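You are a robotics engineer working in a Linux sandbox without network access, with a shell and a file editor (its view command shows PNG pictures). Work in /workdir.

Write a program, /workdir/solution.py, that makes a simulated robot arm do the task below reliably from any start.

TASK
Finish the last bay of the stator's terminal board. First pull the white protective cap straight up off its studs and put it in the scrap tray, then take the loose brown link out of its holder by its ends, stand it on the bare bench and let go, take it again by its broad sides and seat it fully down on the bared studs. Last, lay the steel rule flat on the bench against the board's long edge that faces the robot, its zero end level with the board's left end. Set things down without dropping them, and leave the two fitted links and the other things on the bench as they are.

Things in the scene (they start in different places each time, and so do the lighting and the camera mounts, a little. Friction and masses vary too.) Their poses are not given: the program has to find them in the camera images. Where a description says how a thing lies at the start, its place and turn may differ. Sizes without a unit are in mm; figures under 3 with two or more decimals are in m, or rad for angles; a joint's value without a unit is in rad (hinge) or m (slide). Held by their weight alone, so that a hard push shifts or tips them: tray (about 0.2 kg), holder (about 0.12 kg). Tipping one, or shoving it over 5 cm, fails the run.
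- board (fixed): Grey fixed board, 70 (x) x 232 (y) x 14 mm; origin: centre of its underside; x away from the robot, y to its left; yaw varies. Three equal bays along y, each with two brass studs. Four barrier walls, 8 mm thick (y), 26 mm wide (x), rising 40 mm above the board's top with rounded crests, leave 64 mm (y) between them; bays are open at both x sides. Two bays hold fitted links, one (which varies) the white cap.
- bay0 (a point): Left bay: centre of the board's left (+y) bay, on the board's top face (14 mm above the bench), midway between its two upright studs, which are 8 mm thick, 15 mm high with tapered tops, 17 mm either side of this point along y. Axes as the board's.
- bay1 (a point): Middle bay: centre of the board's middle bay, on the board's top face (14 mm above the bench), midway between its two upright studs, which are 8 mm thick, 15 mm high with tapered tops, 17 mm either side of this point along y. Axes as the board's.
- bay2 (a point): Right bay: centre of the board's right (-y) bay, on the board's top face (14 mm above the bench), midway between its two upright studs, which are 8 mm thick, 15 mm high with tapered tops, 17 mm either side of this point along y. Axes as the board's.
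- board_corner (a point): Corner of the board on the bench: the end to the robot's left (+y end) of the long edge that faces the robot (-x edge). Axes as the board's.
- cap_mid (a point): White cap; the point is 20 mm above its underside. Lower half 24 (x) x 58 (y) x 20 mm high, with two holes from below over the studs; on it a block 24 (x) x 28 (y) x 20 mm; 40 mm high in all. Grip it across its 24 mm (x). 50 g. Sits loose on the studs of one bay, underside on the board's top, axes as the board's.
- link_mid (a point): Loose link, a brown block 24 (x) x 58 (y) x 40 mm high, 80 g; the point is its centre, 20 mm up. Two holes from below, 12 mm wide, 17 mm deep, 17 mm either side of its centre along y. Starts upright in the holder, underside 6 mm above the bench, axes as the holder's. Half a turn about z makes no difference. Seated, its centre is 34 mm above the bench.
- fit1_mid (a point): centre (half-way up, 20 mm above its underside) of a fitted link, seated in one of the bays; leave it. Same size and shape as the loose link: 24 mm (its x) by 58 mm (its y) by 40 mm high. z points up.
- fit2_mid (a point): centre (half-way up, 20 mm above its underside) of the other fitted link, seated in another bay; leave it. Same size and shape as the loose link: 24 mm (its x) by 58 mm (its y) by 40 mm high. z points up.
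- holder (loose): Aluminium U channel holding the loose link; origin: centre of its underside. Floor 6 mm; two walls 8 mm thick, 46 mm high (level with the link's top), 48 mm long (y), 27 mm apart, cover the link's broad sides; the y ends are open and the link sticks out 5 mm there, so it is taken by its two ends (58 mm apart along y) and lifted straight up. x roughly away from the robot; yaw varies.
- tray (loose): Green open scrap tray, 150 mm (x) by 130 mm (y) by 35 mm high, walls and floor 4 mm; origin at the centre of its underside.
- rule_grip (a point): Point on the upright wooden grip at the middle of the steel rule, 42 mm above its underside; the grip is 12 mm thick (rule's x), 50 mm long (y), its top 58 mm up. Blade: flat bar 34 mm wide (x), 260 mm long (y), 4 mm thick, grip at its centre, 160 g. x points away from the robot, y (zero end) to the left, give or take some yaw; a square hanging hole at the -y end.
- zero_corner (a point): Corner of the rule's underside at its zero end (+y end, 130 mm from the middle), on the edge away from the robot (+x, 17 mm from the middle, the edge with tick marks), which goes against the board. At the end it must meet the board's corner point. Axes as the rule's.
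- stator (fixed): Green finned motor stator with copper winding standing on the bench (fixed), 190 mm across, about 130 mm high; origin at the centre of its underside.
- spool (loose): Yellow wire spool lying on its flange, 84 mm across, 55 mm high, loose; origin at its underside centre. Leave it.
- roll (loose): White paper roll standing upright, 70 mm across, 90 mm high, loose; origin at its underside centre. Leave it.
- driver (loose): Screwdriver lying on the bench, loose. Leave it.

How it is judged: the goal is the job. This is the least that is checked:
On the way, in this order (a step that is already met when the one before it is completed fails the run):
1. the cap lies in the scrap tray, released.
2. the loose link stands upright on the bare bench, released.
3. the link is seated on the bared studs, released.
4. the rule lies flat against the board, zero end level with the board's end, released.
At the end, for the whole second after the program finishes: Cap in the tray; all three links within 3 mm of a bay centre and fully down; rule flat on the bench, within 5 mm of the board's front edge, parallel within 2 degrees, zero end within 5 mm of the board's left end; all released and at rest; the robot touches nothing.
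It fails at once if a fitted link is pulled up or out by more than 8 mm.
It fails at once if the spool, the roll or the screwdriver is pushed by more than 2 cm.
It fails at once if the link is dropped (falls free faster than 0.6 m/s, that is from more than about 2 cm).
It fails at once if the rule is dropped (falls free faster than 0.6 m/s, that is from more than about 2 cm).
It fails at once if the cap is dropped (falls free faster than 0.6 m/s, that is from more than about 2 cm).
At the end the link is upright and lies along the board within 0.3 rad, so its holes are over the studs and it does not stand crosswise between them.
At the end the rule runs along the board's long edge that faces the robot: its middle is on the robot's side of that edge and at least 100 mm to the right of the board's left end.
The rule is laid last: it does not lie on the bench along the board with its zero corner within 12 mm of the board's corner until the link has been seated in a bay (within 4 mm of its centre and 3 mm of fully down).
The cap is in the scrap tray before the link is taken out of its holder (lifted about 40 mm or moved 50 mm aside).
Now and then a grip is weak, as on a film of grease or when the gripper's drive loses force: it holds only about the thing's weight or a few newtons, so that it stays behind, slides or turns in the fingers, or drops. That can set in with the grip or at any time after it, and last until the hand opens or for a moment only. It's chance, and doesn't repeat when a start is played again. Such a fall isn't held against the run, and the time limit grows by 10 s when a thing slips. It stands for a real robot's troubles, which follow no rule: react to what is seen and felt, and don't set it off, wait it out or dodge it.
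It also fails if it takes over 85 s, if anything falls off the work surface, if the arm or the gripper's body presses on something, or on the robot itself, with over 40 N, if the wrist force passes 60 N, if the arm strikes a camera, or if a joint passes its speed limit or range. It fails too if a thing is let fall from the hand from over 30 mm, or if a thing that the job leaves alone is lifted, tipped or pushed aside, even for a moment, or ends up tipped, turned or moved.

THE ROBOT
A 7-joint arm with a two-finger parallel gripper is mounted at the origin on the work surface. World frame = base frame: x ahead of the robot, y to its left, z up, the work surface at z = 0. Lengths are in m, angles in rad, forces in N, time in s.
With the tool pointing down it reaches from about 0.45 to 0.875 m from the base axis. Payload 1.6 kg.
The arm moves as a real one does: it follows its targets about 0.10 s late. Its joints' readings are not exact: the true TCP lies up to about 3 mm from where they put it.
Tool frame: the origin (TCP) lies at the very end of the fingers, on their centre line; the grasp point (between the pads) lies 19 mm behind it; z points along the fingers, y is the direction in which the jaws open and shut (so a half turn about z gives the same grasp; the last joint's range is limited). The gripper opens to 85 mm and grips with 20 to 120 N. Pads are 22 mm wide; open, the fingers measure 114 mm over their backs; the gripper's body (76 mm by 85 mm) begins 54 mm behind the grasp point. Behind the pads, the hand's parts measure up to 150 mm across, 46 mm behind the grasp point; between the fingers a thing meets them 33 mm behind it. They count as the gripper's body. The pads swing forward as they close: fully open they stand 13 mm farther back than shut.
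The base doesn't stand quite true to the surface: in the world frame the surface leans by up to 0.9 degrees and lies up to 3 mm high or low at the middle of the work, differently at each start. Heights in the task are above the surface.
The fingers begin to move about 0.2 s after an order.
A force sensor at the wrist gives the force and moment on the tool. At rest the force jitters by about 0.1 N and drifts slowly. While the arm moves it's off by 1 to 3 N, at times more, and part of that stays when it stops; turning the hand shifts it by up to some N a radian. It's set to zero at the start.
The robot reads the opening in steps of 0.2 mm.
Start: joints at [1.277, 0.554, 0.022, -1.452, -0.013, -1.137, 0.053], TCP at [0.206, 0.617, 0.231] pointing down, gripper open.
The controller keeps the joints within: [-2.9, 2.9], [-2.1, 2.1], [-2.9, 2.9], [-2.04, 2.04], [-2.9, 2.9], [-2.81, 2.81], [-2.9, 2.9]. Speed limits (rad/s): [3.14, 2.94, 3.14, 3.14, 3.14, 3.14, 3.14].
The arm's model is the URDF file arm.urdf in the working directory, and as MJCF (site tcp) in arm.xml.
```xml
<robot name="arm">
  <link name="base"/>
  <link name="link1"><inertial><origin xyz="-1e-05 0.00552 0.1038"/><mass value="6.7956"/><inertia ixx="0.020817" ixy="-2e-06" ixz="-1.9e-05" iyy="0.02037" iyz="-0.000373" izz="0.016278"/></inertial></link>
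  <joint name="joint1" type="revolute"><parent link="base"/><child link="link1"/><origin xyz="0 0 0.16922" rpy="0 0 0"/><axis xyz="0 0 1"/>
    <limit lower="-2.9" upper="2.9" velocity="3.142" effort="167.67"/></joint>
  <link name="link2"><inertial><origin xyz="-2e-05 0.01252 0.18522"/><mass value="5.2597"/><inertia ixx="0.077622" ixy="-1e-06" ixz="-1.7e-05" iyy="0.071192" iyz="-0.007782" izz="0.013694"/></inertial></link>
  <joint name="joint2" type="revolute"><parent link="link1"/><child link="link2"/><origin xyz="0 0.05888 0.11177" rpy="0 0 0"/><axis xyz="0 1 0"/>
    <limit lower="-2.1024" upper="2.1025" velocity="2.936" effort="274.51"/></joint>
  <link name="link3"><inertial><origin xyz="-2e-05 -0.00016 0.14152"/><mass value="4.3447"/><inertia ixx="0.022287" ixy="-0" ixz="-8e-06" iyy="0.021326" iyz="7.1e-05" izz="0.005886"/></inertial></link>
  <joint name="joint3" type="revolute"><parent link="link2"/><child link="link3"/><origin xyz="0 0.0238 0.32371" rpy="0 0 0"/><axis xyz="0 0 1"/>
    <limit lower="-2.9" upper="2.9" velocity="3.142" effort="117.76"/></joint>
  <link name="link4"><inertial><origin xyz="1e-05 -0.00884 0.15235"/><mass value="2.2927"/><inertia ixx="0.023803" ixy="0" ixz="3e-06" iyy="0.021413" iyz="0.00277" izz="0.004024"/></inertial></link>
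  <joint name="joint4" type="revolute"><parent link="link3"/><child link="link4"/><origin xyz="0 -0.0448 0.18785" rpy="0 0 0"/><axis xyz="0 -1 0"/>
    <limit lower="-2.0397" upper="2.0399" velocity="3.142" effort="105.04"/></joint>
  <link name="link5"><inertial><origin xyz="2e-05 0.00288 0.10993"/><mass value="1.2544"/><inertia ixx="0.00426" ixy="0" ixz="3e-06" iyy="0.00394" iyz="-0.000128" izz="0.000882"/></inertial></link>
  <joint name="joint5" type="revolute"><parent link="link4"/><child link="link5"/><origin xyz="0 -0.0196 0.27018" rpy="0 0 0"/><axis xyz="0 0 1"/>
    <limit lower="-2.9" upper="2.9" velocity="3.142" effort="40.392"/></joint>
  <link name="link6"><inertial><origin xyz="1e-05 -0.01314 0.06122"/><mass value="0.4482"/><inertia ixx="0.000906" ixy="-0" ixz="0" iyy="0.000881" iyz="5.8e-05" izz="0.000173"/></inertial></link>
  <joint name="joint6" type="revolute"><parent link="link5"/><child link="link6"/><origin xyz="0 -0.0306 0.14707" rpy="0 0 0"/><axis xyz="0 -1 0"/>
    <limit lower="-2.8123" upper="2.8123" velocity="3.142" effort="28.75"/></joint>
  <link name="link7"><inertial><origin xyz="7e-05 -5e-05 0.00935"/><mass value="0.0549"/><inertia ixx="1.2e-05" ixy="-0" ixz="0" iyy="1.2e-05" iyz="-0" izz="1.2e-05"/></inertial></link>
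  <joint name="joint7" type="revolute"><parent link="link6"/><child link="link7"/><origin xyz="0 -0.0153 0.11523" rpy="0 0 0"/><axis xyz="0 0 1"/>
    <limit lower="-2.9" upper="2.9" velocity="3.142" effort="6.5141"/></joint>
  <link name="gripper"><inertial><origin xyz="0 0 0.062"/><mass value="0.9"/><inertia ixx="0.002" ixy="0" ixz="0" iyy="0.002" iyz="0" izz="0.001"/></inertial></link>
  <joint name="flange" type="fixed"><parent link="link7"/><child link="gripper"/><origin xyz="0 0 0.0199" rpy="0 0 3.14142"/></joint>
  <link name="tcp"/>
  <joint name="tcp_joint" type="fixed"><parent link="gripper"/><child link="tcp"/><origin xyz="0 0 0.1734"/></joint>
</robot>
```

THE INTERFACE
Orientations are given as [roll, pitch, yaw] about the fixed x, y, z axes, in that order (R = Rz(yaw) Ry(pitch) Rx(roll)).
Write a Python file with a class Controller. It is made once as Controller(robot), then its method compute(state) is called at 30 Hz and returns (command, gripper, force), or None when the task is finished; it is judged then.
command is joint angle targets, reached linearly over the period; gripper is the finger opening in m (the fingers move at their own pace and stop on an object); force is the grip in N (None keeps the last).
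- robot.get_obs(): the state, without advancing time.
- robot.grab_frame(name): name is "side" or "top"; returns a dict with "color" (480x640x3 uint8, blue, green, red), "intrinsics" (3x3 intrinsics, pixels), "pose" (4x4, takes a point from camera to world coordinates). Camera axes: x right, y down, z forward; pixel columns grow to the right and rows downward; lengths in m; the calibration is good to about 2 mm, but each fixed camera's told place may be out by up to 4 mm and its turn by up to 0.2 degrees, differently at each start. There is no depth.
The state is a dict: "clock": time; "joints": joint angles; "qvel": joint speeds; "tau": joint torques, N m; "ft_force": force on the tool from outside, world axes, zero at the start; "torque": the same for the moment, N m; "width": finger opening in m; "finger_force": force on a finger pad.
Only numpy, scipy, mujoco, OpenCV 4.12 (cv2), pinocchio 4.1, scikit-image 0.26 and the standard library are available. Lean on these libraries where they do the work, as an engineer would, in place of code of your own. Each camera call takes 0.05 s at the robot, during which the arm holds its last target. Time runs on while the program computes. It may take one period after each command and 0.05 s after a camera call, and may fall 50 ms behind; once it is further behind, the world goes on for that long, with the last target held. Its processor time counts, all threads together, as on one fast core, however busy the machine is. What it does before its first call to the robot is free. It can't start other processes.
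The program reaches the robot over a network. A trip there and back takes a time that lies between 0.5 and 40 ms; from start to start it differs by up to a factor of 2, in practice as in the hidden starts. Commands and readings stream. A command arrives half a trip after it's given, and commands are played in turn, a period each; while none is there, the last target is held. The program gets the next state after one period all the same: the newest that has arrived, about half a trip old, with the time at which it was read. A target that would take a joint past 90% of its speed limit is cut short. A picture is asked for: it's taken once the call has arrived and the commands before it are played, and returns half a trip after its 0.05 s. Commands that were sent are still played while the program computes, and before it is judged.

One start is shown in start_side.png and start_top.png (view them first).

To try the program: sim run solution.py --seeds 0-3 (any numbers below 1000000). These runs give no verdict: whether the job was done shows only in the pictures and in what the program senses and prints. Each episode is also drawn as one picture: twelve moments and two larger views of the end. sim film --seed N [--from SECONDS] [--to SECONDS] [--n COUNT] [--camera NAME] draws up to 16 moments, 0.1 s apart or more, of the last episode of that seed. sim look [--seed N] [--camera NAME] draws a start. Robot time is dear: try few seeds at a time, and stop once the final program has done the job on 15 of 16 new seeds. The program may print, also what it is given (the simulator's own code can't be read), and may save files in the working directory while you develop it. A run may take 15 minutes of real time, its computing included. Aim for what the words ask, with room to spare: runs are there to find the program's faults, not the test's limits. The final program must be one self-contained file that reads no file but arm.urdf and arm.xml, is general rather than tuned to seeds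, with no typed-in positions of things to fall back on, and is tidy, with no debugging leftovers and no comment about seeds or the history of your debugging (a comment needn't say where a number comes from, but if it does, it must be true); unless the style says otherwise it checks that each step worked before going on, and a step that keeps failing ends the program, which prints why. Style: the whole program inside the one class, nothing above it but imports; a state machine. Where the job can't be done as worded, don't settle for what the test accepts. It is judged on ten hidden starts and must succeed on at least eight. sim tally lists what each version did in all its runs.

```bash
cd /workdir; ls -la; cat arm.xml; sim --help; nproc; which python python3; python3 --version
```

View /workdir/start_side.png

View /workdir/start_top.png

```text
total 804
drwxr-xr-x  3 agent agent   4096 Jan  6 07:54 .
drwxr-xr-x 23 root  root    4096 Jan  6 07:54 ..
-rw-r--r--  1 agent agent   3477 Jan  1  1970 arm.urdf
-rw-r--r--  1 agent agent   2410 Jan  1  1970 arm.xml
drwxr-xr-x  2 agent agent   4096 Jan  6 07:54 pics
-rw-r--r--  1 agent agent 410021 Jan  1  1970 start_side.png
-rw-r--r--  1 agent agent 387758 Jan  1  1970 start_top.png
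<mujoco model="arm">
  <compiler angle="radian" eulerseq="XYZ"/>
  <worldbody>
    <body name="link1" pos="0 0 0.16922" euler="0 0 0">
      <joint name="joint1" axis="0 0 1" range="-2.9 2.9" armature="4.33"/>
      <inertial pos="-1e-05 0.00552 0.1038" mass="6.7956" fullinertia="0.020817 0.02037 0.016278 -2e-06 -1.9e-05 -0.000373"/>
      <body name="link2" pos="0 0.05888 0.11177" euler="0 0 0">
        <joint name="joint2" axis="0 1 0" range="-2.1024 2.1025" armature="11.4"/>
        <inertial pos="-2e-05 0.01252 0.18522" mass="5.2597" fullinertia="0.077622 0.071192 0.013694 -1e-06 -1.7e-05 -0.007782"/>
        <body name="link3" pos="0 0.0238 0.32371" euler="0 0 0">
          <joint name="joint3" axis="0 0 1" range="-2.9 2.9" armature="2.45"/>
          <inertial pos="-2e-05 -0.00016 0.14152" mass="4.3447" fullinertia="0.022287 0.021326 0.005886 -0 -8e-06 7.1e-05"/>
          <body name="link4" pos="0 -0.0448 0.18785" euler="0 0 0">
            <joint name="joint4" axis="0 -1 0" range="-2.0397 2.0399" armature="1.44"/>
            <inertial pos="1e-05 -0.00884 0.15235" mass="2.2927" fullinertia="0.023803 0.021413 0.004024 0 3e-06 0.00277"/>
            <body name="link5" pos="0 -0.0196 0.27018" euler="0 0 0">
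              <joint name="joint5" axis="0 0 1" range="-2.9 2.9" armature="0.247"/>
              <inertial pos="2e-05 0.00288 0.10993" mass="1.2544" fullinertia="0.00426 0.00394 0.000882 0 3e-06 -0.000128"/>
              <body name="link6" pos="0 -0.0306 0.14707" euler="0 0 0">
                <joint name="joint6" axis="0 -1 0" range="-2.8123 2.8123" armature="0.15"/>
                <inertial pos="1e-05 -0.01314 0.06122" mass="0.4482" fullinertia="0.000906 0.000881 0.000173 -0 0 5.8e-05"/>
                <body name="link7" pos="0 -0.0153 0.11523" euler="0 0 0">
                  <joint name="joint7" axis="0 0 1" range="-2.9 2.9" armature="0.0121"/>
                  <inertial pos="7e-05 -5e-05 0.00935" mass="0.0549" fullinertia="1.2e-05 1.2e-05 1.2e-05 -0 0 -0"/>
                  <body name="gripper" pos="0 0 0.0199" euler="0 0 3.14142">
                    <inertial pos="0 0 0.062" mass="0.9" diaginertia="0.002 0.002 0.001"/>
                    <site name="tcp" pos="0 0 0.1734"/>
                  </body>
                </body>
              </body>
            </body>
          </body>
        </body>
      </body>
    </body>
  </worldbody>
</mujoco>usage: sim [-h] {run,look,film,tally} ...

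positional arguments:
  {run,look,film,tally}

options:
  -h, --help            show this help message and exit
4
/bin/python
/bin/python3
Python 3.13.15
```

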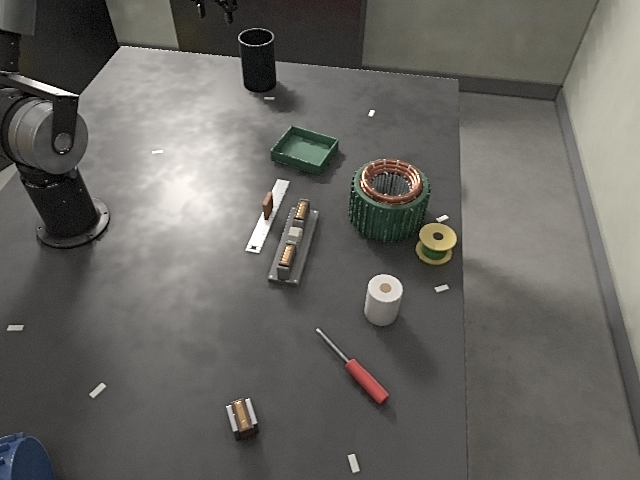

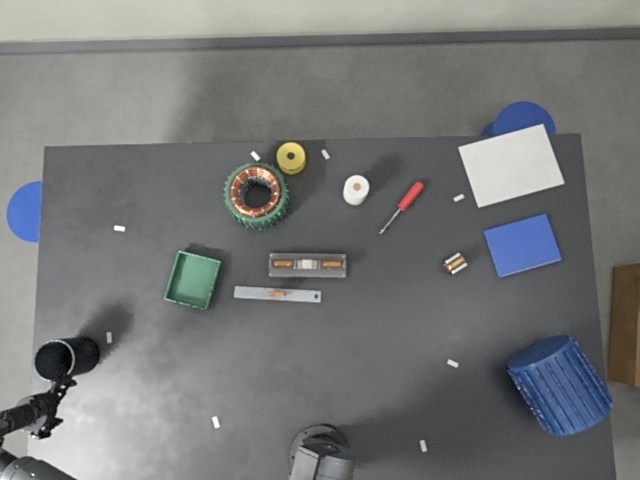

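```bash
cd /workdir; for c in run look film tally; do sim $c --help; done; ls pics; sim tally; python -c "import mujoco,matplotlib;print(mujoco.__version__)"; pip list 2>/dev/null
```

```text
usage: sim run [-h] [--seeds SEEDS] [--film] program

positional arguments:
  program

options:
  -h, --help     show this help message and exit
  --seeds SEEDS
  --film
usage: sim look [-h] [--seed SEED] [--camera CAMERA]

options:
  -h, --help       show this help message and exit
  --seed SEED
  --camera CAMERA
usage: sim film [-h] [--seed SEED] [--from START] [--to STOP] [--n N]
                [--camera CAMERA]

options:
  -h, --help       show this help message and exit
  --seed SEED
  --from START
  --to STOP
  --n N
  --camera CAMERA
usage: sim tally [-h] [program]

positional arguments:
  program

options:
  -h, --help  show this help message and exit
no runs yet
Traceback (most recent call last):
  File "<string>", line 1, in <module>
    import mujoco,matplotlib;print(mujoco.__version__)
    ^^^^^^^^^^^^^^^^^^^^^^^^
ModuleNotFoundError: No module named 'matplotlib'
```

```bash
cd /workdir; mkdir -p data; cat > cap.py <<'E'
import numpy as np, pickle, time, os
class Controller:
    def __init__(s, robot):
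        s.r=robot
    def compute(s, st):
        d={'st':st}
        for n in ('top','side'):
            d[n]=[s.r.grab_frame(n) for i in range(4)]
        print(st, s.r.get_obs()['clock'])
        for n in ('top','side'): print(d[n][0]['intrinsics'],d[n][0]['pose'], d[n][0].keys())
        pickle.dump(d,open('data/cap_%d.pkl'%time.time_ns(),'wb'))
        return None
E
time sim run cap.py --seeds 0-1; ls data pics
```

```text
seed 0: ran (1.86 s)
  peaks (forces smoothed over 0.04 s; joint_speed as a share of its limit): {'wrist_N': 0.02, 'joint_speed': 0.0}
  printed:
    {'clock': 0.0, 'joints': array([ 1.27719474,  0.55437986,  0.02248418, -1.45252392, -0.01292305,
           -1.1365894 ,  0.05281576]), 'qvel': array([-0.00064423, -0.0004474 , -0.00038262, -0.00012923,  0.00045761,
            0.00095151,  0.00017424]), 'tau': array([-6.30521248e-02, -4.15672871e+01, -1.73892575e+00,  1.25950452e+01,
           -5.34013013e-01, -1.84612542e-02,  3.93330042e-03]), 'ft_force': array([0., 0., 0.]), 'torque': array([-0.00313207, -0.00202594, -0.00471114]), 'finger_force': 0.0, 'width': 0.08534} 0.55
    [[503.01876217   0.         317.00357782]
     [  0.         503.01876217 237.72981952]
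     [  0.           0.           1.        ]] [[-0.00589808 -0.98860477  0.1504188   0.40537421]
     [-0.99995706  0.006906    0.00617923 -0.02145738]
     [-0.00714761 -0.1503759  -0.98860306  1.50187497]
     [ 0.          0.          0.          1.        ]] dict_keys(['color', 'intrinsics', 'pose'])
    [[507.88640488   0.         315.905045  ]
     [  0.         507.88640488 243.63612214]
     [  0.           0.           1.        ]] [[ 0.99024366  0.10777382 -0.08833066  0.72760989]
     [ 0.13913767 -0.73002034  0.66911211 -0.77081525]
     [ 0.00762959 -0.67487414 -0.73789341  0.89729244]
     [ 0.          0.          0.          1.        ]] dict_keys(['color', 'intrinsics', 'pose'])
seed 1: ran (1.88 s)
  peaks (forces smoothed over 0.04 s; joint_speed as a share of its limit): {'wrist_N': 0.02, 'joint_speed': 0.0}
  printed:
    {'clock': 0.0, 'joints': array([ 1.27722668,  0.55438254,  0.02247022, -1.45154405, -0.01291733,
           -1.13656552,  0.0527956 ]), 'qvel': array([-6.17035285e-04, -8.65344449e-05,  6.12416738e-04,  9.06632595e-04,
            4.66105400e-04,  4.26066824e-04, -1.73428146e-05]), 'tau': array([-5.33943657e-01, -4.11027070e+01, -1.83254318e+00,  1.43160174e+01,
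           -5.50200411e-01,  8.16232761e-03,  3.85403954e-03]), 'ft_force': array([0., 0., 0.]), 'torque': array([ 0.004649  , -0.01063669,  0.00314697]), 'finger_force': 0.0, 'width': 0.08534} 0.575
    [[503.01876217   0.         317.00357782]
     [  0.         503.01876217 237.72981952]
     [  0.           0.           1.        ]] [[-2.03825953e-02 -9.89388737e-01  1.43855753e-01  4.07998482e-01]
     [-9.99791418e-01  2.03564718e-02 -1.65360010e-03  1.83398412e-03]
     [-1.29234228e-03 -1.43859452e-01 -9.89597286e-01  1.52516474e+00]
     [ 0.00000000e+00  0.00000000e+00  0.00000000e+00  1.00000000e+00]] dict_keys(['color', 'intrinsics', 'pose'])
    [[507.88640488   0.         315.905045  ]
     [  0.         507.88640488 243.63612214]
     [  0.           0.           1.        ]] [[ 0.99300303  0.06507618 -0.09853969  0.7379093 ]
     [ 0.11391509 -0.74777092  0.65411162 -0.74766792]
     [-0.03111803 -0.66075998 -0.74995195  0.91536267]
     [ 0.          0.          0.          1.        ]] dict_keys(['color', 'intrinsics', 'pose'])
2 run
data:
cap_1799222155574858332.pkl
cap_1799222155663842216.pkl

pics:

real	0m4.752s
user	0m0.016s
sys	0m0.012s
```

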